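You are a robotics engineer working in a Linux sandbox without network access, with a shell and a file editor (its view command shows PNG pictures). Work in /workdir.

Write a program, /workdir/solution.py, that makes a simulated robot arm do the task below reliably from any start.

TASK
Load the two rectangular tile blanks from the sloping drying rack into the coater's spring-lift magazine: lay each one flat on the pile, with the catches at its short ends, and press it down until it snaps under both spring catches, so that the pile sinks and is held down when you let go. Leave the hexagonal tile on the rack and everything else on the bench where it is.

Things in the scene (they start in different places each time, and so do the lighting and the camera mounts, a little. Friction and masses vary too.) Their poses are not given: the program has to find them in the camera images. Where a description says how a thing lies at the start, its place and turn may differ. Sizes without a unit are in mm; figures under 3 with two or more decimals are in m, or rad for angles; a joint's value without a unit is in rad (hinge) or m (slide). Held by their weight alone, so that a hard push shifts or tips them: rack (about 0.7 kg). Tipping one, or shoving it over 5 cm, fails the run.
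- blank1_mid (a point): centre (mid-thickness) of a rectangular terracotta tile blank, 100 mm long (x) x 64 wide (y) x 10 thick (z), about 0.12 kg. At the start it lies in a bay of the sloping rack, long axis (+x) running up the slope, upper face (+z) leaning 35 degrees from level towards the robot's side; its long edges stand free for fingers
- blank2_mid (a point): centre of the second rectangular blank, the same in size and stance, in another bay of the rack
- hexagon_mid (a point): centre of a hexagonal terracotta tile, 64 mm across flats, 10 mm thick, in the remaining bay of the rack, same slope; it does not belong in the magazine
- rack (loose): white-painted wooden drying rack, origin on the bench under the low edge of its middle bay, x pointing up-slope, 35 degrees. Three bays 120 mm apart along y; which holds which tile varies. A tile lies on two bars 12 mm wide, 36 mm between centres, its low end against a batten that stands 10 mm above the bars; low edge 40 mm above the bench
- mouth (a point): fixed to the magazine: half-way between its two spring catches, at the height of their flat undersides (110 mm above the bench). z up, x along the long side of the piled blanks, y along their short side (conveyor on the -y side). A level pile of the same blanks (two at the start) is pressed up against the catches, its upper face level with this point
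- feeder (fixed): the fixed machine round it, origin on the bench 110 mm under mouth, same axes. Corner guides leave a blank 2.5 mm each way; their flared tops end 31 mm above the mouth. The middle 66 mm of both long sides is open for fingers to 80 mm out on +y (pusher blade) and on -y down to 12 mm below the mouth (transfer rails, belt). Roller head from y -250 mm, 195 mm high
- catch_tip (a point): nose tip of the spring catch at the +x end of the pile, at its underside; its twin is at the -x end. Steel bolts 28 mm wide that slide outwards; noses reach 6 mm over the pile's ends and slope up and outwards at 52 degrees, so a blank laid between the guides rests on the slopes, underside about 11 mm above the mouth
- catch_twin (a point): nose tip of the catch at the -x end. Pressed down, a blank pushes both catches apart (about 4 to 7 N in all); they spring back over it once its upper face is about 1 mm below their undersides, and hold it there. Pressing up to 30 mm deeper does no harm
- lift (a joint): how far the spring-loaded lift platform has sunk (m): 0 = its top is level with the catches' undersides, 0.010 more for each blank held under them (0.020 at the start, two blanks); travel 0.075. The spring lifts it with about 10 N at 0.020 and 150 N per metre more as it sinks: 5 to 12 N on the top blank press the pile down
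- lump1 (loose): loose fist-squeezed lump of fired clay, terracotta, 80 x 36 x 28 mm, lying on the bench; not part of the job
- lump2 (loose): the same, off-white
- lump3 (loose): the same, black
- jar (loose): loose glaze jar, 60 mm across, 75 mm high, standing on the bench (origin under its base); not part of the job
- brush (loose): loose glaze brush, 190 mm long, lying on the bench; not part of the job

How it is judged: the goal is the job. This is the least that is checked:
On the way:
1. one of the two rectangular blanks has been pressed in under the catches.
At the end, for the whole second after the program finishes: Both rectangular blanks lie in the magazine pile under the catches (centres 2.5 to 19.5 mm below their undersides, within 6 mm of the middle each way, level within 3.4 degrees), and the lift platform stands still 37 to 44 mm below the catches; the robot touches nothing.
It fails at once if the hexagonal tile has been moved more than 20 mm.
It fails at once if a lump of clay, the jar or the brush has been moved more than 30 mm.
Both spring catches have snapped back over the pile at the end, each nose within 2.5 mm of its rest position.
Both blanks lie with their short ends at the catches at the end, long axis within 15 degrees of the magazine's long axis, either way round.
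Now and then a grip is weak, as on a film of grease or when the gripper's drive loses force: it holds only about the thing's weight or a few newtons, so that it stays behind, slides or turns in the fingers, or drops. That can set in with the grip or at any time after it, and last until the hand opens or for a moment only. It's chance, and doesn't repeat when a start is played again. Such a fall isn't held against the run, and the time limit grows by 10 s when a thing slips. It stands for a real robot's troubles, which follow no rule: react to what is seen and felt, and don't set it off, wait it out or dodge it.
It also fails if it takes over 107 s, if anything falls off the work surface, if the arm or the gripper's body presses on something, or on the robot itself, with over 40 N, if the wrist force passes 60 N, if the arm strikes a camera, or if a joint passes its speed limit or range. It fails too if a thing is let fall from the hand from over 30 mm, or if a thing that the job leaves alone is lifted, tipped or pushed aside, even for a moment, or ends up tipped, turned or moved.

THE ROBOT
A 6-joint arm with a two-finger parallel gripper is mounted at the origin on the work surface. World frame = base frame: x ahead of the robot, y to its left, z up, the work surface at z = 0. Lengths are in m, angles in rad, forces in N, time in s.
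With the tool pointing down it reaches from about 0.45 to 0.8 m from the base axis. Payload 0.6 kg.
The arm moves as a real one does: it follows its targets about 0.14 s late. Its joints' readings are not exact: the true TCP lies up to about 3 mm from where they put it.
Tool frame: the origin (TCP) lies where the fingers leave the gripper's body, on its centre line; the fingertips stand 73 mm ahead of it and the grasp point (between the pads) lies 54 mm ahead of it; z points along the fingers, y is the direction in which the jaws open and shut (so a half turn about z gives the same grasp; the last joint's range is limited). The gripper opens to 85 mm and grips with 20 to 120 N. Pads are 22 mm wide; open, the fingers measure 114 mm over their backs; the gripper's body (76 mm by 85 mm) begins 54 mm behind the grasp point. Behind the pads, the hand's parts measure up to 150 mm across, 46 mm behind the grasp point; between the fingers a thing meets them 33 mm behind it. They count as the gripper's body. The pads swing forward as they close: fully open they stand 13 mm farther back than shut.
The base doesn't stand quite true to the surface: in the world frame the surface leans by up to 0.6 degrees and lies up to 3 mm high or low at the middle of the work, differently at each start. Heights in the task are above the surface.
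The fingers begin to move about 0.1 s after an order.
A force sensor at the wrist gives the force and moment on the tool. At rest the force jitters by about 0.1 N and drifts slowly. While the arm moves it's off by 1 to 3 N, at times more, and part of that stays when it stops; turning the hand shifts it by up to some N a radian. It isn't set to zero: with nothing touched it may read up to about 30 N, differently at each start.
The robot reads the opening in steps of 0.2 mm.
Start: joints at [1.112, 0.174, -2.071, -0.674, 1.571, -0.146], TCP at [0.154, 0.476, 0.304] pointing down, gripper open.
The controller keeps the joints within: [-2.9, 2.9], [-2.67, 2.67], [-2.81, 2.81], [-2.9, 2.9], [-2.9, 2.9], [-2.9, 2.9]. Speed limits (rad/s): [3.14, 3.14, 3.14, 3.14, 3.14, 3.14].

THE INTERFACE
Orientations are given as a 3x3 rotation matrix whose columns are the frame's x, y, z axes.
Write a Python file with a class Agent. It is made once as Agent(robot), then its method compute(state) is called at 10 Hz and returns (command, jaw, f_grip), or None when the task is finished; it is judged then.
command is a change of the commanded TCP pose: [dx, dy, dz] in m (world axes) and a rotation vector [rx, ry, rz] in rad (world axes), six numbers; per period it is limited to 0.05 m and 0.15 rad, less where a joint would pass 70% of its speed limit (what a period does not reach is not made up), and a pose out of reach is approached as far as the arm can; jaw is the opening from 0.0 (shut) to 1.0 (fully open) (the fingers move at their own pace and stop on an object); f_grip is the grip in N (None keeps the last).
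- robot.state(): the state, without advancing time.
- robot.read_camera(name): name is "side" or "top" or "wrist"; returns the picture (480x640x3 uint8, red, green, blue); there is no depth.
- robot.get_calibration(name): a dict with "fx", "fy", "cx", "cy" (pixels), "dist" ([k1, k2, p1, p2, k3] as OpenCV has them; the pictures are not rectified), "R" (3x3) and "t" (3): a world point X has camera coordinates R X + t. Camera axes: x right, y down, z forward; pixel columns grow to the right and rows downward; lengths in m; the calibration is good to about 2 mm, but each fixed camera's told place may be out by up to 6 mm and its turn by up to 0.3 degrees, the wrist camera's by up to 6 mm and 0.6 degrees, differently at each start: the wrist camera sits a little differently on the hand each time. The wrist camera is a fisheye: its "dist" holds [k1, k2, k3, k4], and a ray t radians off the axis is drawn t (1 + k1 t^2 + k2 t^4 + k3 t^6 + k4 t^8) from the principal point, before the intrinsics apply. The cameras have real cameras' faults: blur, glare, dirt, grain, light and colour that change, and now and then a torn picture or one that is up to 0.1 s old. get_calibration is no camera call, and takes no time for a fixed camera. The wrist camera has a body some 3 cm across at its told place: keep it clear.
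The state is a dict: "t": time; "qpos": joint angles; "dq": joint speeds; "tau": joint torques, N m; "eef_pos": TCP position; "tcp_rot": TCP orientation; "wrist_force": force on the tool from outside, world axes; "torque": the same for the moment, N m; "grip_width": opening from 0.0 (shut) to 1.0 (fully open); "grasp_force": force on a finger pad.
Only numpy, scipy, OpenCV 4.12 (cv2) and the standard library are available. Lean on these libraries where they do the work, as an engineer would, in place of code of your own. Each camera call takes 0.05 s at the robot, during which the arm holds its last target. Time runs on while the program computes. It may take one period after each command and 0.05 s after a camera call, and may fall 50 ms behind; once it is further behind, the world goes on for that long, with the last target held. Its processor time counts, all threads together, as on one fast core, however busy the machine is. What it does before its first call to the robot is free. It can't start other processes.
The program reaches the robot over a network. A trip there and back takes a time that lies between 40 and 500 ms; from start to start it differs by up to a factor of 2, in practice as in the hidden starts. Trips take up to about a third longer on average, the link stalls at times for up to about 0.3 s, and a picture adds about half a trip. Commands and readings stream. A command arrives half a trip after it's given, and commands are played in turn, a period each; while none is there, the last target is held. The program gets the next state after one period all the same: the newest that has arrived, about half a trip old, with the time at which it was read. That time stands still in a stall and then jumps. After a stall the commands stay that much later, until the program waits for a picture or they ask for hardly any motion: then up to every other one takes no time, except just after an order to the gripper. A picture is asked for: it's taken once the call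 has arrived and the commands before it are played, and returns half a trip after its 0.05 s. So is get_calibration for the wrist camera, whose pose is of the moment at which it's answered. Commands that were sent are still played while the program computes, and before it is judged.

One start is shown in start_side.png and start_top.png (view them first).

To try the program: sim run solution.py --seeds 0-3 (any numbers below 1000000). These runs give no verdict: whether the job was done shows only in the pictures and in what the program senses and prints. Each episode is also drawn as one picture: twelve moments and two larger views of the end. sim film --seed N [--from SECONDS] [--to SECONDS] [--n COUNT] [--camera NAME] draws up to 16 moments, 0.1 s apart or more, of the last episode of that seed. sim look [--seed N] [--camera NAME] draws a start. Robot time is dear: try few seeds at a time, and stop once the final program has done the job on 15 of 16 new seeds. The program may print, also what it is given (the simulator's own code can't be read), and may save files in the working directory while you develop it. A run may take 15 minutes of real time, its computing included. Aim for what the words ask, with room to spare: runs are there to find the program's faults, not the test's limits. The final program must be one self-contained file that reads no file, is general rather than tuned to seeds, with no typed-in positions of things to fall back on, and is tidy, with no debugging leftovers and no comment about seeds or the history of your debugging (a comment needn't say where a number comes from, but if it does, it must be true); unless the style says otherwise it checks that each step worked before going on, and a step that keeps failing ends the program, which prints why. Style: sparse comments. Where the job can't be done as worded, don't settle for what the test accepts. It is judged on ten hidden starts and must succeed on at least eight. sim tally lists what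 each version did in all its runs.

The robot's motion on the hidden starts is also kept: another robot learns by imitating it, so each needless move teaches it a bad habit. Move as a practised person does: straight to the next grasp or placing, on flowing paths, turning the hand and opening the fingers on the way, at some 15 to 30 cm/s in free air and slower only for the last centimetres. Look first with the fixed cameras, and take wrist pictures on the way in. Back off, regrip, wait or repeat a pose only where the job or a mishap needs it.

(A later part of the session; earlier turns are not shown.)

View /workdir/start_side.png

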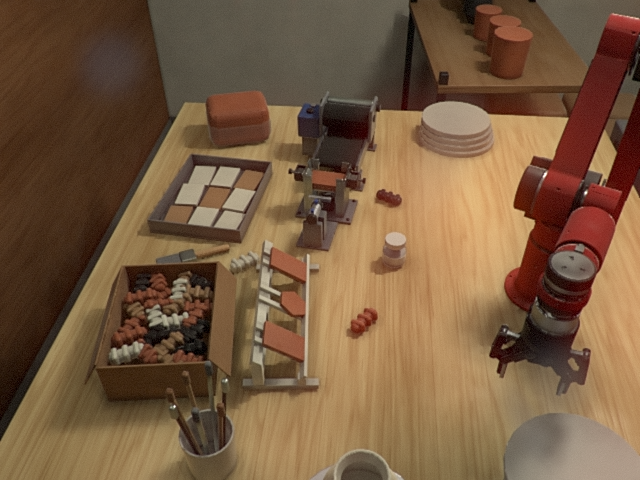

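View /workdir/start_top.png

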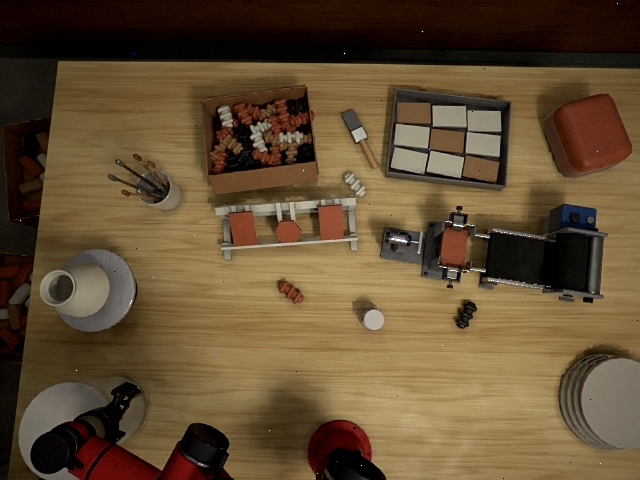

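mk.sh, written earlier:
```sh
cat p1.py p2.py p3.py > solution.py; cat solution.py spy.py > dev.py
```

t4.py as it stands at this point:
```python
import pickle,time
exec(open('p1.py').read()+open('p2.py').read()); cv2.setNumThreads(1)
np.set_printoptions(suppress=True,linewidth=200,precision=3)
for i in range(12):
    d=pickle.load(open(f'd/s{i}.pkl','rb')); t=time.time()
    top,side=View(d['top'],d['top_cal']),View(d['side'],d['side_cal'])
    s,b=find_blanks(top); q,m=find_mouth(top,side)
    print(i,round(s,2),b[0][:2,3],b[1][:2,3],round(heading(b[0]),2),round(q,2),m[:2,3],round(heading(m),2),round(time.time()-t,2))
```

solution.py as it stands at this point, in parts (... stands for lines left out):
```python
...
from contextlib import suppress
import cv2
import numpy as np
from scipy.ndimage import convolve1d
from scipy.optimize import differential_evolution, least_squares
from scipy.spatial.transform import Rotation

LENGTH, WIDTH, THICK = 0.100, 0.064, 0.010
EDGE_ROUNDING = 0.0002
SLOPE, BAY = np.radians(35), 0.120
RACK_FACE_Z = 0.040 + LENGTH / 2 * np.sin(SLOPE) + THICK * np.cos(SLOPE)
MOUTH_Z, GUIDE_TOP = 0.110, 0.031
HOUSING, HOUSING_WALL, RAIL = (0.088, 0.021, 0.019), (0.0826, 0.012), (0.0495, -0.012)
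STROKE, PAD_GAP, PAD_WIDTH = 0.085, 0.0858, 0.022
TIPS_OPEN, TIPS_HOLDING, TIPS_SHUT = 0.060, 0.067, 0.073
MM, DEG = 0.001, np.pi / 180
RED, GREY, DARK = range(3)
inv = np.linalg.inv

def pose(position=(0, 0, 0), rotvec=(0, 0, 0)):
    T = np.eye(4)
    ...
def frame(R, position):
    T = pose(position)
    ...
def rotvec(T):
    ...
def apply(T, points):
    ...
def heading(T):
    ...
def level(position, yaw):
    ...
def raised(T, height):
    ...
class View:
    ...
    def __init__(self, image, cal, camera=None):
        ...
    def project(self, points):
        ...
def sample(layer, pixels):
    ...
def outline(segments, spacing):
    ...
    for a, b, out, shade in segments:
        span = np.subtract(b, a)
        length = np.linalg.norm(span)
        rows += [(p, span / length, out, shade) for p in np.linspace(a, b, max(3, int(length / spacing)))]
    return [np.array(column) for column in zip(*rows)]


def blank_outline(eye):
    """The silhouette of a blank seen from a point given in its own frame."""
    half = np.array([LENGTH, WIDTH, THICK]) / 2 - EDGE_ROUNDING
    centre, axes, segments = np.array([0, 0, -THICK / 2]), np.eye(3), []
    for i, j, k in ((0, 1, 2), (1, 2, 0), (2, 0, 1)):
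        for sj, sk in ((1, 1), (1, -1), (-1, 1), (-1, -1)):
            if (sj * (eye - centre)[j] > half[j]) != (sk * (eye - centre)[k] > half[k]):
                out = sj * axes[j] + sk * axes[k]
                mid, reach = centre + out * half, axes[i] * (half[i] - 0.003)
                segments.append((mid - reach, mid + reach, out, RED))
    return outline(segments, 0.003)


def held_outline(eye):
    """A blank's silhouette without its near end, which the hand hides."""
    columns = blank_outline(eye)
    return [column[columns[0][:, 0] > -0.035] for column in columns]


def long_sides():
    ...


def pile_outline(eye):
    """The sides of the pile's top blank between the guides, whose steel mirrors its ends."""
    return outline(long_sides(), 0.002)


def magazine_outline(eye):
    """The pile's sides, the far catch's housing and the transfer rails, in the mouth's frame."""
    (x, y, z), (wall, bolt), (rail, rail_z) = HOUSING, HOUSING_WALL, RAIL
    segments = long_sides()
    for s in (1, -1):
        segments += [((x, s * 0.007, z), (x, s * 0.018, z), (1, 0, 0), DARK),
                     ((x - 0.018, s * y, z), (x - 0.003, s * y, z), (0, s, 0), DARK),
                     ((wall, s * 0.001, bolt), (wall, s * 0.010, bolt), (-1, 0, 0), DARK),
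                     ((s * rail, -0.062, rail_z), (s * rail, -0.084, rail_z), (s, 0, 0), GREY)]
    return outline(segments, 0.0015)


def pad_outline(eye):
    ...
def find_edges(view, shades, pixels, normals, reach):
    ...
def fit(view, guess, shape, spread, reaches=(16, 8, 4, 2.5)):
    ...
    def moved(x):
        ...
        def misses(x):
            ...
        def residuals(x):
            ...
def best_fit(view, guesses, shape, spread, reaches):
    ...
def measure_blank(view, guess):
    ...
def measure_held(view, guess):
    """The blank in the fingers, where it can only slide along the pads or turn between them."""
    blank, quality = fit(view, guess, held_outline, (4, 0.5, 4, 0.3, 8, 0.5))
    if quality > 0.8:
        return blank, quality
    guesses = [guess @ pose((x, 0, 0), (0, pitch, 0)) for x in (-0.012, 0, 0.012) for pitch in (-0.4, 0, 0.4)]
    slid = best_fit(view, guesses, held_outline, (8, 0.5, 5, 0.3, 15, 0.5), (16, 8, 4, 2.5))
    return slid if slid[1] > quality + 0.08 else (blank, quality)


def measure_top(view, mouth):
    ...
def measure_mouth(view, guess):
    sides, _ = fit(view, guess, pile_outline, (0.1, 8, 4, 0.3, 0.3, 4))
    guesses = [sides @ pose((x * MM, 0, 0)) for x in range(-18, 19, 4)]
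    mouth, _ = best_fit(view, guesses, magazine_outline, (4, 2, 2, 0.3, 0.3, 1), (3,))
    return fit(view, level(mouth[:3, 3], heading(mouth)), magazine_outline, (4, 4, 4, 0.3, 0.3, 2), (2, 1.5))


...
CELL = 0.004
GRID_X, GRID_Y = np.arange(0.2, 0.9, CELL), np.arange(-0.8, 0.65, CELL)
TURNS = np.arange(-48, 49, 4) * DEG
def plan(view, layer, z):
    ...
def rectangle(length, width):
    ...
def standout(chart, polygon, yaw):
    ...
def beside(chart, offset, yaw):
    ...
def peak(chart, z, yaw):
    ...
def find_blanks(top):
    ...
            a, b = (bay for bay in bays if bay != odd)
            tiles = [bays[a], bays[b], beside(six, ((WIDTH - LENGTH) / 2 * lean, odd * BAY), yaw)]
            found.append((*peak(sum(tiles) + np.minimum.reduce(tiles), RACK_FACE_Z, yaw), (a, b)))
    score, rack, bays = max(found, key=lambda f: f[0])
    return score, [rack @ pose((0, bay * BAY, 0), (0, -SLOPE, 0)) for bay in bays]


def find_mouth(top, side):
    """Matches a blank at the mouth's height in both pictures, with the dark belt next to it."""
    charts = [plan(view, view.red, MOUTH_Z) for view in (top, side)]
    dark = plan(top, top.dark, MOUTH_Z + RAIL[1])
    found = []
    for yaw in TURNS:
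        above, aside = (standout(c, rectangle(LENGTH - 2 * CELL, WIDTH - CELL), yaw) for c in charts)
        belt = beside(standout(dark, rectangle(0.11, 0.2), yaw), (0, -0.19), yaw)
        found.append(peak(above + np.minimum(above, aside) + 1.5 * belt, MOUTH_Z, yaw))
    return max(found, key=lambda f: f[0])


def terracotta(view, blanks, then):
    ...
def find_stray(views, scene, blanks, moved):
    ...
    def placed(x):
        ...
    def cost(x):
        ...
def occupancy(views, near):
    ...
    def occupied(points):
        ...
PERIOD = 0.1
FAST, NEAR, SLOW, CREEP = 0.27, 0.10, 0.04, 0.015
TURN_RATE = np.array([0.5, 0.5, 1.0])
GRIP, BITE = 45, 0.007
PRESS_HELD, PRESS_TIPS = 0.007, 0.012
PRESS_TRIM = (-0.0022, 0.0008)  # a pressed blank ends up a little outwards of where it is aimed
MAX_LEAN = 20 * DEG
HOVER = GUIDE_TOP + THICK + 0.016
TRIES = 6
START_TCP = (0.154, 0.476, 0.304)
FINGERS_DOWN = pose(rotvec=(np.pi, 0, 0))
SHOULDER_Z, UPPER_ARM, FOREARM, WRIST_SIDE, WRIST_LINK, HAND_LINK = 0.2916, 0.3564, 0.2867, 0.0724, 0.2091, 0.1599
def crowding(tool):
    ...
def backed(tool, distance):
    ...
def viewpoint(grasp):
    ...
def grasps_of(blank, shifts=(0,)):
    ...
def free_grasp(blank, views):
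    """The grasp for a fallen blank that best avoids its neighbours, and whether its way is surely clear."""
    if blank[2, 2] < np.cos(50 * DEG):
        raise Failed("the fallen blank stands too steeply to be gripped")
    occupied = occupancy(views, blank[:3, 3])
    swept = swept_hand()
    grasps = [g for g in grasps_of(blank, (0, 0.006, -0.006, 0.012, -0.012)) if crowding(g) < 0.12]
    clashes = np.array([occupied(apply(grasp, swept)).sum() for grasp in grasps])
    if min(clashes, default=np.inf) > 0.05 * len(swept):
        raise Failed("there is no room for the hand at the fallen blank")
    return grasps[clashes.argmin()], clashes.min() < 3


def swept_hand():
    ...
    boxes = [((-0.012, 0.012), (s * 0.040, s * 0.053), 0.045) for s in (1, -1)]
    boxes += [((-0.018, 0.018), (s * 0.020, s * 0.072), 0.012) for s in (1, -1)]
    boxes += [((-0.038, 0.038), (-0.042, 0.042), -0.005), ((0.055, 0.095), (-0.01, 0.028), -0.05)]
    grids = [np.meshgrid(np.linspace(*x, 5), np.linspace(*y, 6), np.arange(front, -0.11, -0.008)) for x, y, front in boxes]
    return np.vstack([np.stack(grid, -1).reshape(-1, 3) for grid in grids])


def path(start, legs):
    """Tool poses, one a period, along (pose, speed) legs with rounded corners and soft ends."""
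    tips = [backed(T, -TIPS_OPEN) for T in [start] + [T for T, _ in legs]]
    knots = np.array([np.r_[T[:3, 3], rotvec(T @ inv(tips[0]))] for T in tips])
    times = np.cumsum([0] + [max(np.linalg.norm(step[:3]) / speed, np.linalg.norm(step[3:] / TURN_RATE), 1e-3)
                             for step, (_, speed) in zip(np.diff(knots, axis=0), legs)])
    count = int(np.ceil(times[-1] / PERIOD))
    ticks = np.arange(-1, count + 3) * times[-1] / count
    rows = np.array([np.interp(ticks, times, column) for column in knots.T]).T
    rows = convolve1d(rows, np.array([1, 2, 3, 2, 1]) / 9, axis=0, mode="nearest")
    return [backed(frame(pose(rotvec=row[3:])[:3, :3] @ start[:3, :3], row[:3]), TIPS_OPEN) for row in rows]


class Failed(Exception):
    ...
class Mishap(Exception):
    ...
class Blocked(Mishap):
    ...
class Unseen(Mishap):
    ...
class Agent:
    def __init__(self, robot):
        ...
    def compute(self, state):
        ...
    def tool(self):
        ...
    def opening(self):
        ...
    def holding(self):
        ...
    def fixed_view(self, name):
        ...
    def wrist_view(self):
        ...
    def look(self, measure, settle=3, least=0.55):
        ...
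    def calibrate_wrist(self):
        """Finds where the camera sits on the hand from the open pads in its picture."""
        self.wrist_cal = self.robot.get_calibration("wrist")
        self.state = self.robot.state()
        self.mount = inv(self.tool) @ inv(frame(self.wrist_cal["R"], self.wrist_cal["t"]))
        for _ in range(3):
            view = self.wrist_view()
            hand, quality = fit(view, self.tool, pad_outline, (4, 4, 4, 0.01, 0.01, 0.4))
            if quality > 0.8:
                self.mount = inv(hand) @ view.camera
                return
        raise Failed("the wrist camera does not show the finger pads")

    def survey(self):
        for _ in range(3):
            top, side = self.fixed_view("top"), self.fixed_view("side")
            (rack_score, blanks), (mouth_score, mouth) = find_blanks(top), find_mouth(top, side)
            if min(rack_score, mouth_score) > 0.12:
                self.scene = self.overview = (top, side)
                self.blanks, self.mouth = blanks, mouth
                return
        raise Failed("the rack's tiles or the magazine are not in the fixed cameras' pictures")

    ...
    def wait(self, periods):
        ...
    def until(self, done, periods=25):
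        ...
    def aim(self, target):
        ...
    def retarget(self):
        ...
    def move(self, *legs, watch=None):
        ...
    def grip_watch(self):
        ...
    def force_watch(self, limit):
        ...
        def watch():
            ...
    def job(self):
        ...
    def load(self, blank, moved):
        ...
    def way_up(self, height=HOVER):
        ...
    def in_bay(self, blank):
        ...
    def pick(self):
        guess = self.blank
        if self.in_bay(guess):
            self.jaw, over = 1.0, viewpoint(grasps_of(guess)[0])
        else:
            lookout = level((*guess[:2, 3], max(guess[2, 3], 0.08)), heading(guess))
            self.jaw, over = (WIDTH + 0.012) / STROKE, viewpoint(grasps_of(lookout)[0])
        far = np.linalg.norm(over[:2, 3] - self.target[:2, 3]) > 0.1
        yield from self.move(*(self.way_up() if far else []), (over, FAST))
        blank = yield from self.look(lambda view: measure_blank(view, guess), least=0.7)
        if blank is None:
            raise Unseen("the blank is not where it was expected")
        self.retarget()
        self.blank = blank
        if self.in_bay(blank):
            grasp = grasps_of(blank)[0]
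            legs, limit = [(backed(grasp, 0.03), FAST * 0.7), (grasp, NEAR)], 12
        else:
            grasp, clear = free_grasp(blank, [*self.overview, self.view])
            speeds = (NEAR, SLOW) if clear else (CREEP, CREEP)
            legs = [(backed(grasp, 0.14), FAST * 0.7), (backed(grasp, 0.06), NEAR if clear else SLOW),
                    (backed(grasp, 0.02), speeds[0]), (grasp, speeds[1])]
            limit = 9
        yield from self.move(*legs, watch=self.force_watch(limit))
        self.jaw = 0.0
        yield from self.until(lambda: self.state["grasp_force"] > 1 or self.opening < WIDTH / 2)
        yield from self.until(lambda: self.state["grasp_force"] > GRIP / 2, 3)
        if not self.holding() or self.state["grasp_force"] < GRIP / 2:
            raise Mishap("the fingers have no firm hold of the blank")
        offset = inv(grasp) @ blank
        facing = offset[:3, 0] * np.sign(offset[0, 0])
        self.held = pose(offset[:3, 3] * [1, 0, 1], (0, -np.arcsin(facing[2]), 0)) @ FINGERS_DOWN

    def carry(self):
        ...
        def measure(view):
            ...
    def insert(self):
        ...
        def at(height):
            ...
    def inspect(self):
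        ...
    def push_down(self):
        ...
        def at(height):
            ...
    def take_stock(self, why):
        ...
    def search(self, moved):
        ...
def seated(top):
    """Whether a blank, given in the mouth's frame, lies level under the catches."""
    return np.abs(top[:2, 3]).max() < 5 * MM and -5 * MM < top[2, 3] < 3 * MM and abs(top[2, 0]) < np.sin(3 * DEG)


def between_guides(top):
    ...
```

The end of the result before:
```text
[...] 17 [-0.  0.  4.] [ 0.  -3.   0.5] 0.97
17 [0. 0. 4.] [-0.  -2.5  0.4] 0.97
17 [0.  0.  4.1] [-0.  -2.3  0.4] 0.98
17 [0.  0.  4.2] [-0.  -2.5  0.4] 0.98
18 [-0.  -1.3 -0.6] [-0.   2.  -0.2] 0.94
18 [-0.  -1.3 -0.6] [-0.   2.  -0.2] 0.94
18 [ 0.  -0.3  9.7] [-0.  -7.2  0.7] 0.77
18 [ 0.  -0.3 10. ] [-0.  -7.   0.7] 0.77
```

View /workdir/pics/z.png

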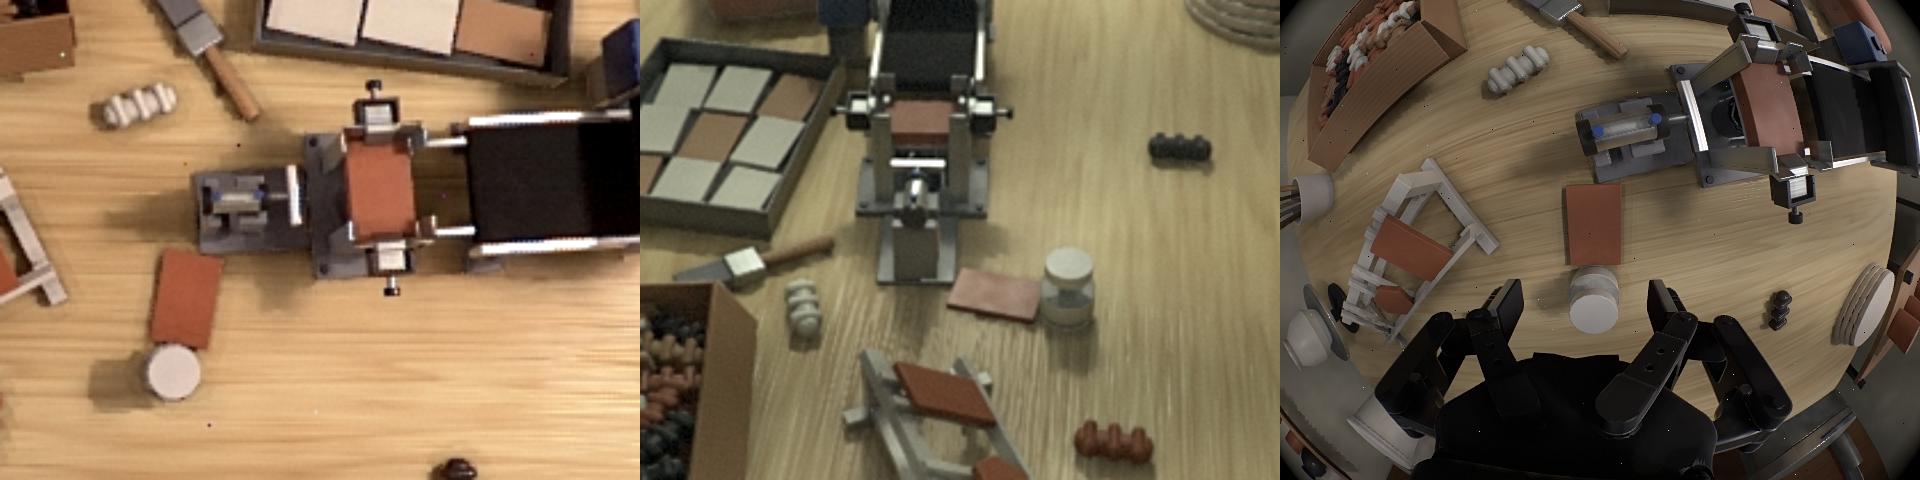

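```bash
cd /workdir; python3 - <<'E'
s=open('p3.py').read()
s=s.replace('''    clashes = np.array([occupied(apply(grasp, swept)).sum() for grasp in grasps])
    if min(clashes, default=np.inf) > 0.05 * len(swept):''','''    clashes = np.array([occupied(np.vstack([apply(g, swept), swept_end(blank, g)])).sum() for g in grasps])
    if min(clashes, default=np.inf) > 0.025 * len(swept):''')
s=s.replace('''def path(start''','''def swept_end(blank, grasp):
    """Points beyond a blank's ends that it passes through when drawn out along the fingers."""
    ends = np.array([(x, y, 0) for x in (-LENGTH / 2, LENGTH / 2) for y in np.linspace(-WIDTH / 2, WIDTH / 2, 16)])
    out = -blank[:3, :3].T @ grasp[:3, 2]
    points = np.vstack([ends + out * distance for distance in np.arange(0.02, 0.09, 0.004)])
    return apply(blank, points[np.abs(points[:, 0]) > LENGTH / 2 + 0.003])


def path(start''')
s=s.replace("-5 * MM < top[2, 3] < 3 * MM and abs(top[2, 0]) < np.sin(3 * DEG)","abs(top[2, 3]) < 5 * MM and abs(top[2, 0]) < np.sin(4 * DEG)")
s=s.replace("return np.abs(top[:2, 3]).max() < 5 * MM and abs(top[2, 3]) < 5 * MM and","return np.abs(top[:3, 3]).max() < 5 * MM and")
s=s.replace('''self.state["grasp_force"] > 1 or self.opening < WIDTH / 2)''','''self.opening < WIDTH + 0.003)''').replace("> GRIP / 2, 3)","> GRIP / 2, 6)")
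s=s.replace("            if quality > 0.8:\n                self.mount","            if quality > 0.7:\n                self.mount")
open('p3.py','w').write(s)
E
sh mk.sh; cat > t11.py <<'E'
import sys,pickle,glob
exec(open('solution.py').read())
np.set_printoptions(suppress=True,precision=1,linewidth=200); rng=np.random.default_rng(0)
def spoil(im):
    f=cv2.GaussianBlur(im.astype(np.float32),(0,0),rng.uniform(.3,1.2))*rng.uniform(.6,1.5)*rng.uniform(.9,1.1,3)
    veil=cv2.resize(rng.uniform(0,1,(5,6)).astype(np.float32),(640,480),interpolation=cv2.INTER_CUBIC).clip(0,1)[...,None]**2*.35
    return (f*(1-veil)+veil*rng.uniform(40,220)+rng.normal(0,rng.uniform(1,6),f.shape)).clip(0,255).astype(np.uint8)
for f in sorted(glob.glob('d/r_*.pkl')):
    R=pickle.load(open(f,'rb')); V=R['views']
    fs=[x for x in R['fits'] if x[2]=='magazine_outline']
    if not fs: continue
    n=fs[-1][0]; ref,q0=measure_mouth(View(*V[n][:3]),fs[-1][4]); E=[];P=[];C=[];B=[]
    pf=R['fits'][0]; bf=[x for x in R['fits'] if x[2]=='blank_outline'][0]
    top,side=View(*V[1][:2]),View(*V[2][:2]); b0=find_blanks(top)[1]; m0=find_mouth(top,side)[1]
    for i in range(6):
        g=ref@pose(rng.uniform(-1,1,3)*[.014,.012,.006],(0,0,rng.uniform(-5,5)*DEG))
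        T,q=measure_mouth(View(spoil(V[n][0]),*V[n][1:3]),g); E.append((*np.abs((inv(ref)@T)[:3,3]*1000),q))
        T,q=fit(View(spoil(V[0][0]),*V[0][1:3]),pf[1],pad_outline,pf[3]); P.append((np.linalg.norm((inv(pf[4])@T)[:3,3])*1000,q))
        T,q=measure_blank(View(spoil(V[bf[0]][0]),*V[bf[0]][1:3]),bf[1]); B.append((np.linalg.norm((inv(bf[4])@T)[:3,3])*1000,q))
        if i<3:
            top,side=View(spoil(V[1][0]),V[1][1]),View(spoil(V[2][0]),V[2][1]); s,b=find_blanks(top); s2,m=find_mouth(top,side)
            C.append((max(np.linalg.norm(x[:3,3]-y[:3,3]) for x,y in zip(b,b0))*1000,np.linalg.norm(m[:3,3]-m0[:3,3])*1000,min(s,s2)))
    E,P,C,B=map(np.array,(E,P,C,B))
    print(f[4:12],'mouth',E[:,:3].max(0),round(E[:,3].min(),2),'pad %.1f %.2f'%(P[:,0].max(),P[:,1].min()),'blank %.1f %.2f'%(B[:,0].max(),B[:,1].min()),'coarse',C[:,:2].max(0),round(C[:,2].min(),2))
E
python3 t11.py
```

```text
06c8b811 mouth [2.6 0.7 3.6] 0.54 pad 0.1 0.91 blank 1.4 0.83 coarse [ 0. 12.] 0.3
24c2bfaf mouth [0.3 0.1 0.5] 0.88 pad 0.1 0.91 blank 0.5 0.92 coarse [ 0. 12.] 0.3
2f670722 mouth [0.3 0.1 0.4] 0.78 pad 0.2 0.91 blank 0.6 0.88 coarse [0. 0.] 0.29
42564ad4 mouth [0.6 0.1 1.3] 0.7 pad 0.1 0.91 blank 0.9 0.94 coarse [0. 4.] 0.31
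4611dbd4 mouth [0.3 0.1 0.3] 0.88 pad 0.1 0.91 blank 2.1 0.88 coarse [0. 4.] 0.29
480e0166 mouth [0.5 0.1 0.6] 0.88 pad 0.1 0.91 blank 0.7 0.88 coarse [4. 0.] 0.37
4ee80c7e mouth [0.9 0.1 1.3] 0.67 pad 0.1 0.91 blank 2.2 0.79 coarse [  0.  641.8] 0.24
6b7da17b mouth [0.3 0.3 1. ] 0.91 pad 0.0 0.91 blank 0.9 0.87 coarse [0. 0.] 0.38
83ef9bc6 mouth [0.3 0.  0.1] 0.9 pad 0.1 0.91 blank 0.5 0.86 coarse [0. 4.] 0.34
8d931cf8 mouth [0.8 0.2 1.3] 0.86 pad 0.1 0.91 blank 0.9 0.81 coarse [4. 4.] 0.24
9969c289 mouth [0.2 0.1 0.3] 0.91 pad 0.1 0.91 blank 0.9 0.84 coarse [0. 4.] 0.36
9cccbbf1 mouth [0.7 0.7 1.6] 0.85 pad 0.1 0.91 blank 5.0 0.82 coarse [8.4 0. ] 0.23
bdf718cc mouth [1.8 0.4 3.4] 0.86 pad 0.1 0.91 blank 0.4 0.90 coarse [8.4 0. ] 0.36
f90b1981 mouth [0.6 0.  0.4] 0.84 pad 0.1 0.91 blank 1.0 0.79 coarse [0. 0.] 0.33
```

```bash
cd /workdir; cat > t12.py <<'E'
import sys,pickle,glob
exec(open('t11.py').read().split('for f in')[0])
np.set_printoptions(precision=2)
S=[]
for f in sorted(glob.glob('d/r_*.pkl')):
    V=pickle.load(open(f,'rb'))['views']; S.append((f[4:12],V[1][:2],V[2][:2]))
for i in (3,8,9,10,11):
    d=pickle.load(open(f'd/s{i}.pkl','rb')); S.append((i,(d['top'],d['top_cal']),(d['side'],d['side_cal'])))
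import inspect
src=open('solution.py').read()
for k,a,b in S:
    top,side=View(*a),View(*b); pk=peak
    s,m=find_mouth(top,side)
    def peak(chart,z,yaw):
        return pk(np.where(np.hypot(GRID_X[:,None]-m[0,3],GRID_Y[None]-m[1,3])>.06,chart,-1).astype(np.float32),z,yaw)
    s2,m2=find_mouth(top,side); peak=pk
    def comp(m):
        i,j=np.argmin(abs(GRID_X-m[0,3])),np.argmin(abs(GRID_Y-m[1,3])); y=heading(m)
        return np.array([standout(plan(v,v.red,MOUTH_Z),rectangle(LENGTH - 2 * CELL, WIDTH - CELL),y)[i,j] for v in(top,side)]+[beside(standout(plan(top, top.dark, MOUTH_Z + RAIL[1]), rectangle(0.11, 0.2), y), (0, -0.19), y)[i,j]])
    bad=sum(np.linalg.norm(find_mouth(View(spoil(a[0]),a[1]),View(spoil(b[0]),b[1]))[1][:3,3]-m[:3,3])>.02 for _ in range(6))
    print(k,round(s,2),comp(m),'|',round(s2,2),m2[:2,3],comp(m2),bad)
E
python3 t12.py
```

```text
06c8b811 0.41 [0.11 0.06 0.15] | 0.31 [0.43 0.41] [0.13 0.04 0.09] 0
24c2bfaf 0.48 [0.13 0.05 0.2 ] | 0.3 [ 0.5  -0.26] [ 0.02 -0.01  0.19] 0
2f670722 0.47 [0.15 0.07 0.17] | 0.26 [0.54 0.21] [0.11 0.06 0.06] 0
42564ad4 0.39 [0.13 0.08 0.12] | 0.27 [0.53 0.13] [0.14 0.06 0.05] 0
4611dbd4 0.39 [0.11 0.08 0.14] | 0.21 [0.9  0.18] [0.07 0.07 0.04] 0
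4686e18a 0.31 [0.11 0.08 0.08] | 0.15 [0.53 0.3 ] [0.09 0.02 0.02] 0
480e0166 0.45 [0.13 0.08 0.16] | 0.24 [ 0.58 -0.32] [-0.   -0.01  0.17] 0
4ee80c7e 0.49 [0.11 0.04 0.23] | 0.38 [ 0.61 -0.31] [ 0.01 -0.01  0.26] 0
6b7da17b 0.54 [0.14 0.08 0.21] | 0.26 [ 0.48 -0.42] [-0.01 -0.01  0.19] 0
83ef9bc6 0.51 [0.13 0.07 0.2 ] | 0.27 [ 0.58 -0.31] [0.02 0.01 0.16] 0
8d931cf8 0.52 [0.15 0.08 0.19] | 0.27 [ 0.52 -0.34] [-0.02 -0.02  0.21] 0
9969c289 0.47 [0.13 0.07 0.18] | 0.26 [ 0.53 -0.43] [-0.01 -0.02  0.19] 0
9cccbbf1 0.48 [0.14 0.07 0.18] | 0.25 [ 0.53 -0.4 ] [-0.01 -0.01  0.18] 0
bdf718cc 0.46 [0.11 0.07 0.19] | 0.28 [ 0.4  -0.34] [-0.   -0.03  0.2 ] 0
bf483d7c 0.41 [0.13 0.05 0.15] | 0.26 [ 0.48 -0.26] [0.   0.01 0.17] 0
f90b1981 0.45 [0.11 0.07 0.18] | 0.26 [ 0.55 -0.34] [-0.01 -0.02  0.19] 0
3 0.39 [0.11 0.08 0.14] | 0.21 [0.9  0.18] [0.07 0.07 0.04] 0
8 0.46 [0.11 0.07 0.19] | 0.28 [ 0.4  -0.34] [-0.   -0.03  0.21] 0
9 0.45 [0.13 0.08 0.16] | 0.25 [ 0.58 -0.32] [-0.01 -0.01  0.18] 0
10 0.53 [0.14 0.08 0.2 ] | 0.25 [ 0.48 -0.42] [-0.01 -0.01  0.18] 0
11 0.32 [0.11 0.08 0.09] | 0.15 [0.53 0.3 ] [0.1  0.02 0.02] 0
```

```bash
cd /workdir; python3 - <<'E'
s=open('p2.py').read()
s=s.replace("def find_mouth(top, side):","def find_mouth(top, side, blanks):")
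s=s.replace('''    dark = plan(top, top.dark, MOUTH_Z + RAIL[1])
''','''    dark = plan(top, top.dark, MOUTH_Z + RAIL[1])
    elsewhere = np.all([np.hypot(GRID_X[:, None] - b[0, 3], GRID_Y - b[1, 3]) > 0.1 for b in blanks], axis=0)
''')
s=s.replace("        found.append(peak(above + np.minimum(above, aside) + 1.5 * belt, MOUTH_Z, yaw))","        both = np.sqrt(np.maximum(above, 0) * np.maximum(belt, 0))\n        found.append(peak((np.minimum(above, aside) + 3 * both) * elsewhere, MOUTH_Z, yaw))")
open('p2.py','w').write(s)
s=open('p3.py').read()
s=s.replace("(rack_score, blanks), (mouth_score, mouth) = find_blanks(top), find_mouth(top, side)","rack_score, blanks = find_blanks(top)\n            mouth_score, mouth = find_mouth(top, side, blanks)")
open('p3.py','w').write(s)
s=open('t12.py').read()
s=s.replace("pk=peak","pk=peak; B=find_blanks(top)[1]").replace("find_mouth(top,side)","find_mouth(top,side,B)").replace("b[1]))[1]","b[1]),B)[1]").replace("print(k,","print(k,m[:2,3],round(heading(m),2),")
open('t12.py','w').write(s)
E
sh mk.sh; python3 t12.py; sed -n '/^# -.* the arm/,$p' solution.py
```

```text
06c8b811 [ 0.59 -0.18] 0.07 0.46 [0.11 0.06 0.15] | 0.19 [0.77 0.35] [0.06 0.   0.06] 0
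24c2bfaf [ 0.52 -0.17] -0.21 0.53 [0.13 0.05 0.2 ] | 0.25 [ 0.49 -0.27] [ 0.04 -0.    0.16] 0
2f670722 [ 0.4  -0.28] 0.14 0.55 [0.15 0.07 0.17] | 0.22 [0.88 0.29] [0.06 0.02 0.07] 0
42564ad4 [ 0.55 -0.18] 0.07 0.46 [0.13 0.08 0.12] | 0.28 [0.55 0.36] [0.08 0.01 0.11] 0
4611dbd4 [ 0.44 -0.34] -0.07 0.45 [0.11 0.08 0.14] | 0.24 [0.9  0.18] [0.08 0.07 0.04] 0
4686e18a [ 0.58 -0.21] -0.14 0.36 [0.12 0.06 0.08] | 0.14 [0.9  0.13] [0.05 0.03 0.03] 0
480e0166 [ 0.56 -0.24] 0.07 0.52 [0.13 0.08 0.16] | 0.2 [0.89 0.19] [0.07 0.05 0.04] 0
4ee80c7e [ 0.6  -0.23] 0.07 0.51 [0.11 0.04 0.23] | 0.23 [ 0.76 -0.37] [0.03 0.   0.17] 0
6b7da17b [ 0.5  -0.34] -0.21 0.6 [0.14 0.08 0.21] | 0.21 [0.76 0.35] [0.06 0.   0.08] 0
83ef9bc6 [ 0.52 -0.3 ] -0.14 0.56 [0.13 0.07 0.2 ] | 0.22 [0.77 0.35] [0.07 0.01 0.08] 0
8d931cf8 [ 0.54 -0.28] -0.21 0.6 [0.15 0.08 0.19] | 0.26 [0.46 0.25] [0.08 0.01 0.08] 0
9969c289 [ 0.54 -0.35] -0.21 0.54 [0.14 0.06 0.18] | 0.21 [0.77 0.35] [0.07 0.01 0.06] 0
9cccbbf1 [ 0.56 -0.33] -0.28 0.54 [0.14 0.07 0.18] | 0.21 [0.89 0.18] [0.07 0.06 0.04] 0
bdf718cc [ 0.4  -0.26] 0.07 0.5 [0.11 0.07 0.19] | 0.19 [0.82 0.34] [0.06 0.02 0.06] 0
bf483d7c [ 0.48 -0.2 ] 0.0 0.47 [0.13 0.05 0.15] | 0.2 [0.88 0.19] [0.06 0.06 0.03] 0
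f90b1981 [ 0.55 -0.27] 0.0 0.5 [0.11 0.07 0.18] | 0.24 [0.9  0.17] [0.08 0.06 0.04] 0
3 [ 0.44 -0.34] -0.07 0.45 [0.11 0.08 0.14] | 0.24 [0.9  0.18] [0.08 0.07 0.04] 0
8 [ 0.4  -0.26] 0.07 0.5 [0.11 0.07 0.19] | 0.2 [0.82 0.34] [0.06 0.02 0.06] 0
9 [ 0.56 -0.24] 0.07 0.51 [0.13 0.08 0.16] | 0.2 [0.89 0.19] [0.07 0.05 0.04] 0
10 [ 0.5  -0.34] -0.21 0.6 [0.14 0.08 0.2 ] | 0.21 [0.76 0.35] [0.06 0.   0.08] 0
11 [ 0.58 -0.21] -0.14 0.38 [0.13 0.06 0.09] | 0.14 [0.9  0.13] [0.05 0.03 0.03] 0
# ---------------------------------------------------------------- the arm

PERIOD = 0.1
FAST, NEAR, SLOW, CREEP = 0.27, 0.10, 0.04, 0.015
TURN_RATE = np.array([0.5, 0.5, 1.0])
GRIP, BITE = 45, 0.007
PRESS_HELD, PRESS_TIPS = 0.007, 0.012
PRESS_TRIM = (-0.0022, 0.0008)  # a pressed blank ends up a little outwards of where it is aimed
MAX_LEAN = 20 * DEG
HOVER = GUIDE_TOP + THICK + 0.016
TRIES = 6
START_TCP = (0.154, 0.476, 0.304)
FINGERS_DOWN = pose(rotvec=(np.pi, 0, 0))
SHOULDER_Z, UPPER_ARM, FOREARM, WRIST_SIDE, WRIST_LINK, HAND_LINK = 0.2916, 0.3564, 0.2867, 0.0724, 0.2091, 0.1599


def crowding(tool):
    """Above zero where the pose folds the elbow or wrist too far, or brings the wrist too near or low."""
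    axis = tool[:3, 2]
    wrist = tool[:3, 3] - HAND_LINK * axis
    swing = np.arctan2(wrist[1], wrist[0]) - np.arcsin(WRIST_SIDE / np.hypot(*wrist[:2]))
    ahead = np.array([np.cos(swing), np.sin(swing), 0])
    link = np.arctan2(axis @ ahead, axis[2]) % (2 * np.pi) - np.pi / 2
    r, z = wrist @ ahead - WRIST_LINK * np.sin(link), wrist[2] - WRIST_LINK * np.cos(link) - SHOULDER_Z
    elbow = np.arccos(np.clip((r * r + z * z - UPPER_ARM ** 2 - FOREARM ** 2) / (2 * UPPER_ARM * FOREARM), -1, 1))
    forearm = np.arctan2(r, z) + np.arctan2(UPPER_ARM * np.sin(elbow), FOREARM + UPPER_ARM * np.cos(elbow))
    return max(elbow - 2.6, forearm - link - 2.7, (0.165 - r) * 5, (0.125 - z - SHOULDER_Z) * 5)


def backed(tool, distance):
    return tool @ pose((0, 0, -distance))


def viewpoint(grasp):
    return raised(backed(grasp, 0.04), 0.05)


def grasps_of(blank, shifts=(0,)):
    """Tool poses across a blank's long sides, the squarest of those the arm has room for first."""
    if blank[:2, 0] @ blank[:2, 3] < 0:
        blank = blank @ pose(rotvec=(0, 0, np.pi))
    grasps = [backed(blank @ pose((shift, 0, -BITE), (0, lean * DEG, 0)) @ FINGERS_DOWN, TIPS_HOLDING)
              for lean in sorted(range(-20, 21, 4), key=abs) for shift in shifts]
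    return sorted(grasps, key=lambda grasp: round(max(crowding(grasp), crowding(viewpoint(grasp)), 0), 2))


def free_grasp(blank, views):
    """The grasp for a fallen blank that best avoids its neighbours, and whether its way is surely clear."""
    if blank[2, 2] < np.cos(50 * DEG):
        raise Failed("the fallen blank stands too steeply to be gripped")
    occupied = occupancy(views, blank[:3, 3])
    swept = swept_hand()
    grasps = [g for g in grasps_of(blank, (0, 0.006, -0.006, 0.012, -0.012)) if crowding(g) < 0.12]
    clashes = np.array([occupied(np.vstack([apply(g, swept), swept_end(blank, g)])).sum() for g in grasps])
    if min(clashes, default=np.inf) > 0.025 * len(swept):
        raise Failed("there is no room for the hand at the fallen blank")
    return grasps[clashes.argmin()], clashes.min() < 3


def swept_hand():
    """Points of the space that fingers, links, body and camera pass through on their way in."""
    boxes = [((-0.012, 0.012), (s * 0.040, s * 0.053), 0.045) for s in (1, -1)]
    boxes += [((-0.018, 0.018), (s * 0.020, s * 0.072), 0.012) for s in (1, -1)]
    boxes += [((-0.038, 0.038), (-0.042, 0.042), -0.005), ((0.055, 0.095), (-0.01, 0.028), -0.05)]
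    grids = [np.meshgrid(np.linspace(*x, 5), np.linspace(*y, 6), np.arange(front, -0.11, -0.008)) for x, y, front in boxes]
    return np.vstack([np.stack(grid, -1).reshape(-1, 3) for grid in grids])


def swept_end(blank, grasp):
    """Points beyond a blank's ends that it passes through when drawn out along the fingers."""
    ends = np.array([(x, y, 0) for x in (-LENGTH / 2, LENGTH / 2) for y in np.linspace(-WIDTH / 2, WIDTH / 2, 16)])
    out = -blank[:3, :3].T @ grasp[:3, 2]
    points = np.vstack([ends + out * distance for distance in np.arange(0.02, 0.09, 0.004)])
    return apply(blank, points[np.abs(points[:, 0]) > LENGTH / 2 + 0.003])


def path(start, legs):
    """Tool poses, one a period, along (pose, speed) legs with rounded corners and soft ends."""
    tips = [backed(T, -TIPS_OPEN) for T in [start] + [T for T, _ in legs]]
    knots = np.array([np.r_[T[:3, 3], rotvec(T @ inv(tips[0]))] for T in tips])
    times = np.cumsum([0] + [max(np.linalg.norm(step[:3]) / speed, np.linalg.norm(step[3:] / TURN_RATE), 1e-3)
                             for step, (_, speed) in zip(np.diff(knots, axis=0), legs)])
    count = int(np.ceil(times[-1] / PERIOD))
    ticks = np.arange(-1, count + 3) * times[-1] / count
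    rows = np.array([np.interp(ticks, times, column) for column in knots.T]).T
    rows = convolve1d(rows, np.array([1, 2, 3, 2, 1]) / 9, axis=0, mode="nearest")
    return [backed(frame(pose(rotvec=row[3:])[:3, :3] @ start[:3, :3], row[:3]), TIPS_OPEN) for row in rows]


class Failed(Exception):
    """Ends the program."""


class Mishap(Exception):
    """A step went wrong in a way that another try may mend."""


class Blocked(Mishap):
    """The hand met more force than the step calls for."""


class Unseen(Mishap):
    """The blank is not where it was thought to be."""


class Agent:
    def __init__(self, robot):
        cv2.setNumThreads(1)
        self.robot = robot
        self.jaw = 1.0
        self.mouth_measured = False
        self.steps = self.job()

    def compute(self, state):
        self.state = state
        try:
            return next(self.steps), self.jaw, GRIP
        except StopIteration:
            print("Both blanks are under the catches.")
        except Failed as why:
            print("Stopped:", why)
        return None

    # ------------------------------------------------------------ senses

    @property
    def tool(self):
        return frame(self.state["tcp_rot"], self.state["eef_pos"])

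    @property
    def opening(self):
        return self.state["grip_width"] * STROKE

    def holding(self):
        return abs(self.opening - WIDTH) < 0.005

    def fixed_view(self, name):
        return View(self.robot.read_camera(name), self.robot.get_calibration(name))

    def wrist_view(self):
        image = self.robot.read_camera("wrist")
        self.state = self.robot.state()
        return View(image, self.wrist_cal, self.tool @ self.mount)

    def look(self, measure, settle=3, least=0.55):
        """Measures in a wrist picture taken at rest; a poor picture is taken once more."""
        yield from self.wait(settle)
        for _ in range(2):
            self.view = self.wrist_view()
            found, quality = measure(self.view)
            if quality > least:
                return found
        return None

    def calibrate_wrist(self):
        """Finds where the camera sits on the hand from the open pads in its picture."""
        self.wrist_cal = self.robot.get_calibration("wrist")
        self.state = self.robot.state()
        self.mount = inv(self.tool) @ inv(frame(self.wrist_cal["R"], self.wrist_cal["t"]))
        for _ in range(3):
            view = self.wrist_view()
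            hand, quality = fit(view, self.tool, pad_outline, (4, 4, 4, 0.01, 0.01, 0.4))
            if quality > 0.7:
                self.mount = inv(hand) @ view.camera
                return
        raise Failed("the wrist camera does not show the finger pads")

    def survey(self):
        for _ in range(3):
            top, side = self.fixed_view("top"), self.fixed_view("side")
            rack_score, blanks = find_blanks(top)
            mouth_score, mouth = find_mouth(top, side, blanks)
            if min(rack_score, mouth_score) > 0.12:
                self.scene = self.overview = (top, side)
                self.blanks, self.mouth = blanks, mouth
                return
        raise Failed("the rack's tiles or the magazine are not in the fixed cameras' pictures")

    # ------------------------------------------------------------ moves

    def wait(self, periods):
        for _ in range(periods):
            yield np.zeros(6)

    def until(self, done, periods=25):
        for _ in range(periods):
            if done():
                return
            yield np.zeros(6)

    def aim(self, target):
        command = np.r_[target[:3, 3] - self.target[:3, 3], rotvec(target @ inv(self.target))]
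        self.target = target
        return command

    def retarget(self):
        """With the arm free and at rest, gives up what the controller did not reach."""
        gap = inv(self.target) @ self.tool
        if np.linalg.norm(gap[:3, 3]) > 4 * MM or np.linalg.norm(rotvec(gap)) > 1.2 * DEG:
            self.target = self.tool

    def move(self, *legs, watch=None):
        for target in path(self.target, legs) if legs else []:
            if watch:
                watch()
            yield self.aim(target)

    def grip_watch(self):
        if self.held is not None and not self.holding():
            raise Mishap("the blank slipped out of the fingers")

    def force_watch(self, limit):
        rest = self.state["wrist_force"]

        def watch():
            if np.linalg.norm(self.state["wrist_force"] - rest) > limit:
                raise Blocked("the hand met something")
            self.grip_watch()
        return watch

    # ------------------------------------------------------------ the job

    def job(self):
        self.calibrate_wrist()
        self.survey()
        # The arm sags at the start, so the commands count from the nominal pose and not the read one.
        self.home = self.target = level(START_TCP, heading(self.tool)) @ FINGERS_DOWN
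        for count, blank in enumerate(self.blanks, 1):
            yield from self.load(blank, self.blanks[:count])
        yield from self.move(*self.way_up())
        yield from self.wait(2)

    def load(self, blank, moved):
        """Gets one blank under the catches, taking it up again from wherever a mishap leaves it."""
        self.blank, self.held, mishaps = blank, None, []
        for _ in range(TRIES):
            try:
                if self.blank is None:
                    yield from self.search(moved)
                if self.held is None and between_guides(inv(self.mouth) @ self.blank):
                    yield from self.push_down()
                else:
                    if self.held is None:
                        yield from self.pick()
                    yield from self.carry()
                    yield from self.insert()
                if seated(inv(self.mouth) @ self.blank):
                    return
                print("The blank is not under the catches yet.")
            except Mishap as why:
                print("Mishap:", why)
                mishaps.append(str(why))
                yield from self.take_stock(why)
                if mishaps.count(str(why)) == 3:
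                    raise Failed(f"three times {why}")
        raise Failed(f"a blank was not loaded in {TRIES} tries")

    def way_up(self, height=HOVER):
        """The leg that lifts the fingertips to a height above the mouth, if they are well below it."""
        rise = self.mouth[2, 3] + height - backed(self.target, -TIPS_OPEN)[2, 3]
        return [(raised(self.target, rise), FAST)] if rise > 0.02 else []

    def in_bay(self, blank):
        offsets = [inv(bay) @ blank for bay in self.blanks]
        return any(np.linalg.norm(o[:3, 3]) < 0.03 and min(abs(o[0, 0]), o[2, 2]) > np.cos(25 * DEG) for o in offsets)

    def pick(self):
        guess = self.blank
        if self.in_bay(guess):
            self.jaw, over = 1.0, viewpoint(grasps_of(guess)[0])
        else:
            lookout = level((*guess[:2, 3], max(guess[2, 3], 0.08)), heading(guess))
            self.jaw, over = (WIDTH + 0.012) / STROKE, viewpoint(grasps_of(lookout)[0])
        far = np.linalg.norm(over[:2, 3] - self.target[:2, 3]) > 0.1
        yield from self.move(*(self.way_up() if far else []), (over, FAST))
        blank = yield from self.look(lambda view: measure_blank(view, guess), least=0.7)
        if blank is None:
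            raise Unseen("the blank is not where it was expected")
        self.retarget()
        self.blank = blank
        if self.in_bay(blank):
            grasp = grasps_of(blank)[0]
            legs, limit = [(backed(grasp, 0.03), FAST * 0.7), (grasp, NEAR)], 12
        else:
            grasp, clear = free_grasp(blank, [*self.overview, self.view])
            speeds = (NEAR, SLOW) if clear else (CREEP, CREEP)
            legs = [(backed(grasp, 0.14), FAST * 0.7), (backed(grasp, 0.06), NEAR if clear else SLOW),
                    (backed(grasp, 0.02), speeds[0]), (grasp, speeds[1])]
            limit = 9
        yield from self.move(*legs, watch=self.force_watch(limit))
        self.jaw = 0.0
        yield from self.until(lambda: self.opening < WIDTH + 0.003)
        yield from self.until(lambda: self.state["grasp_force"] > GRIP / 2, 6)
        if not self.holding() or self.state["grasp_force"] < GRIP / 2:
            raise Mishap("the fingers have no firm hold of the blank")
        offset = inv(grasp) @ blank
        facing = offset[:3, 0] * np.sign(offset[0, 0])
        self.held = pose(offset[:3, 3] * [1, 0, 1], (0, -np.arcsin(facing[2]), 0)) @ FINGERS_DOWN

    def carry(self):
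        """Brings the blank up to the magazine, and measures it in the hand and, once, the mouth."""
        height = HOVER + 0.008 + LENGTH / 2 * abs(self.held[2, 0])
        stop = (-0.02, 0.115, height) if self.mouth_measured else (-0.1, 0.012, height)
        stop = backed(self.mouth @ pose(stop) @ FINGERS_DOWN, self.held[2, 3])
        legs, rise = [], self.mouth[2, 3] + height - 0.012 - (self.target @ self.held)[2, 3]
        if rise > 0.02:
            freed = backed(self.target, 0.025 if self.in_bay(self.blank) else rise - 0.015)
            legs = [(freed, NEAR * 1.3), (raised(freed, rise + self.target[2, 3] - freed[2, 3]), FAST)]
        yield from self.move(*legs, (stop, FAST), watch=self.grip_watch)

        def measure(view):
            blank, quality = measure_held(view, self.tool @ self.held)
            mouth, seen = (self.mouth, 1) if self.mouth_measured else measure_mouth(view, self.mouth)
            return (blank, mouth), min(quality, seen)

        found = yield from self.look(measure, settle=1 if self.mouth_measured else 4)
        self.grip_watch()
        if found is None:
            raise Mishap("the wrist camera does not show the held blank or the magazine")
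        blank, mouth = found
        self.held = inv(self.tool) @ blank
        self.mouth, self.mouth_measured = level(mouth[:3, 3], heading(mouth)), True
        if abs(self.held[0, 3]) > 0.022 or abs(self.held[2, 0]) > np.sin(45 * DEG):
            raise Failed("the blank has slid or turned too far in the fingers to go into the magazine")

    def insert(self):
        """Lowers the held blank between the guides, presses it under the catches and lets go."""
        turn = np.arcsin(self.held[2, 0])
        slant = turn - np.clip(turn, -MAX_LEAN, MAX_LEAN)
        dip = LENGTH / 2 * abs(np.sin(slant))

        def at(height):
            return self.mouth @ pose((*PRESS_TRIM, height + dip), (0, slant, 0)) @ inv(self.held)

        # If the fingers would meet the pile or the guides, the blank is only laid on the catches.
        reach = TIPS_HOLDING - self.held[2, 3] + PAD_WIDTH / 2 * abs(np.sin(turn))
        awkward = reach > THICK + 0.002 or abs(self.held[0, 3]) + 0.045 * abs(np.tan(turn)) > 0.016
        yield from self.move((at(HOVER + 0.004), FAST * 0.7), (at(GUIDE_TOP + THICK), NEAR * 0.7),
                             (at(2 * THICK if awkward else -PRESS_HELD), SLOW), watch=self.force_watch(32))
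        yield from self.wait(1)
        self.grip_watch()
        self.jaw, self.held = 1.0, None
        top = yield from self.look(lambda view: fit(view, self.mouth, pile_outline, (0.1, 3, 10, 0.3, 5, 2)))
        if top is not None and between_guides(inv(self.mouth) @ top):
            self.blank = top
        else:
            yield from self.inspect()

    def inspect(self):
        """Looks into the magazine from above."""
        self.jaw = 1.0
        over = backed(self.mouth @ pose((-0.04, 0, HOVER + 0.01)) @ FINGERS_DOWN, TIPS_OPEN)
        yield from self.move(*self.way_up(), (over, FAST))
        self.blank = yield from self.look(lambda view: measure_top(view, self.mouth))
        if self.blank is None:
            raise Unseen("the top of the pile cannot be made out")

    def push_down(self):
        """Presses a blank that lies on the catches under them with the shut fingertips."""
        def at(height):
            return backed(raised(self.mouth, height) @ FINGERS_DOWN, TIPS_SHUT)

        above = self.blank[2, 3] - self.mouth[2, 3] + 0.012
        yield from self.move(*self.way_up(), (at(HOVER), FAST))
        self.jaw = 0.0
        yield from self.until(lambda: self.opening < 0.005)
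        yield from self.move((at(min(above, HOVER)), NEAR), (at(-PRESS_TIPS), SLOW), watch=self.force_watch(30))
        yield from self.wait(1)
        yield from self.move((at(2 * THICK), NEAR), (at(HOVER), FAST))
        yield from self.inspect()

    def take_stock(self, why):
        """Frees the hand after a mishap and works out where to look for the blank."""
        place = None if self.held is None else (self.tool @ self.held)[:3, 3]
        if isinstance(why, Blocked):
            yield from self.move((backed(self.tool, 0.025), FAST))
        if self.held is not None and self.holding():
            self.mouth_measured = False
            return
        self.jaw, self.held = 1.0, None
        if isinstance(why, Unseen):
            self.blank = None
        elif place is not None and np.linalg.norm(place[:2] - self.mouth[:2, 3]) < 0.05:
            pressed = place[2] < self.mouth[2, 3] + GUIDE_TOP
            with suppress(Unseen):
                yield from self.inspect()
            if self.blank is not None and seated(inv(self.mouth) @ self.blank) and not pressed:
                self.blank = None
        elif place is not None and np.linalg.norm(place - self.blank[:3, 3]) > 0.08:
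            self.blank = None

    def search(self, moved):
        """Takes the arm out of the fixed cameras' way and finds the blank anew."""
        self.jaw = 1.0
        yield from self.move(*self.way_up(HOVER + 0.02), (self.home, FAST))
        yield from self.wait(2)
        self.overview = (self.fixed_view("top"), self.fixed_view("side"))
        self.blank = find_stray(self.overview, self.scene, self.blanks, moved)
        if self.blank is None:
            yield from self.inspect()
            if seated(inv(self.mouth) @ self.blank):
                raise Failed("the blank that slipped is nowhere to be seen")


def seated(top):
    """Whether a blank, given in the mouth's frame, lies level under the catches."""
    return np.abs(top[:3, 3]).max() < 5 * MM and abs(top[2, 0]) < np.sin(4 * DEG)


def between_guides(top):
    """Whether a blank, given in the mouth's frame, only needs pressing down."""
    return (np.abs(top[:2, 3]).max() < 8 * MM and top[2, 3] < GUIDE_TOP + THICK
            and abs(top[1, 0]) < np.sin(8 * DEG) and top[2, 2] > np.cos(20 * DEG))
```

```bash
cd /workdir; python3 - <<'E'
s=open('p3.py').read()
a=s.index("            speeds = (NEAR, SLOW)"); b=s.index("        yield from self.move(*legs, watch=self.force_watch(limit))")
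s=s[:a]+'''            speeds = (FAST * 0.7, NEAR, NEAR, SLOW) if clear else (FAST * 0.7, SLOW, CREEP, CREEP)
            legs, limit = [(backed(grasp, d), speed) for d, speed in zip((0.14, 0.06, 0.02, 0), speeds)], 9
'''+s[b:]
s=s.replace('''        self.mouth_measured = False
        self.steps''','''        self.blank = None  # where the blank being loaded was last seen
        self.held = None  # its pose in the tool frame while it is gripped
        self.mouth_measured = False
        self.steps''')
s=s.replace('''    grids = [np.meshgrid(np.linspace(*x, 5), np.linspace(*y, 6), np.arange(front, -0.11, -0.008)) for x, y, front in boxes]''','''    grids = [np.meshgrid(np.linspace(*x, 5), np.linspace(*y, 6), np.arange(front, -0.11, -0.008))
             for x, y, front in boxes]''')
s=s.replace("SHOULDER_Z, UPPER_ARM, FOREARM, WRIST_SIDE, WRIST_LINK, HAND_LINK = 0.2916, 0.3564, 0.2867, 0.0724, 0.2091, 0.1599","SHOULDER_Z, UPPER_ARM, FOREARM = 0.2916, 0.3564, 0.2867\nWRIST_SIDE, WRIST_LINK, HAND_LINK = 0.0724, 0.2091, 0.1599")
s=s.replace('''    def pick(self):
''','''    def pick(self):
        """Measures the blank on the way in and grips it across its long sides."""
''')
open('p3.py','w').write(s)
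s=open('p1.py').read()
s=s.replace("HOUSING, HOUSING_WALL, RAIL = (0.088, 0.021, 0.019), (0.0826, 0.012), (0.0495, -0.012)","HOUSING = (0.088, 0.021, 0.019)  # outer top corner of a catch's housing, from the mouth\nHOUSING_WALL = (0.0826, 0.012)  # x, z where the bolt meets the housing's back wall\nRAIL = (0.0495, -0.012)  # x, z of a transfer rail's outer top edge")
open('p1.py','w').write(s)
E
sh mk.sh; awk 'length>120' solution.py; wc -l solution.py; sim run solution.py --seeds 100-107
```

```text
796 solution.py
seed 100: ran (25.37 s, 0.5 s of it while the program computed)
  peaks (forces smoothed over 0.04 s; joint_speed as a share of its limit): {'wrist_N': 8.03, 'joint_speed': 0.33}
  printed:
    Both blanks are under the catches.
seed 101: ran (25.82 s, 0.51 s of it while the program computed)
  peaks (forces smoothed over 0.04 s; joint_speed as a share of its limit): {'wrist_N': 7.25, 'joint_speed': 0.43}
  printed:
    Both blanks are under the catches.
seed 102: ran (25.58 s, 0.51 s of it while the program computed)
  peaks (forces smoothed over 0.04 s; joint_speed as a share of its limit): {'wrist_N': 7.79, 'joint_speed': 0.34}
  printed:
    Both blanks are under the catches.
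seed 103: ran (25.47 s, 0.54 s of it while the program computed)
  peaks (forces smoothed over 0.04 s; joint_speed as a share of its limit): {'wrist_N': 7.87, 'joint_speed': 0.37}
  printed:
    Both blanks are under the catches.
seed 104: ran (25.02 s, 0.47 s of it while the program computed)
  peaks (forces smoothed over 0.04 s; joint_speed as a share of its limit): {'wrist_N': 8.57, 'joint_speed': 0.4}
  printed:
    Both blanks are under the catches.
seed 105: ran (24.64 s, 0.53 s of it while the program computed)
  peaks (forces smoothed over 0.04 s; joint_speed as a share of its limit): {'wrist_N': 7.79, 'joint_speed': 0.29}
  printed:
    Both blanks are under the catches.
seed 106: ran (29.7 s, 0.74 s of it while the program computed)
  peaks (forces smoothed over 0.04 s; joint_speed as a share of its limit): {'wrist_N': 8.28, 'joint_speed': 0.48}
  printed:
    The blank is not under the catches yet.
    Both blanks are under the catches.
seed 107: ran (24.28 s, 0.49 s of it while the program computed)
  peaks (forces smoothed over 0.04 s; joint_speed as a share of its limit): {'wrist_N': 7.73, 'joint_speed': 0.39}
  printed:
    Both blanks are under the catches.
seed 100 drawn, picture: /workdir/pics/film_44_100.png
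seed 101 drawn, picture: /workdir/pics/film_44_101.png
seed 102 drawn, picture: /workdir/pics/film_44_102.png
seed 103 drawn, picture: /workdir/pics/film_44_103.png
seed 104 drawn, picture: /workdir/pics/film_44_104.png
seed 105 drawn, picture: /workdir/pics/film_44_105.png
seed 106 drawn, picture: /workdir/pics/film_44_106.png
seed 107 drawn, picture: /workdir/pics/film_44_107.png
8 run
```

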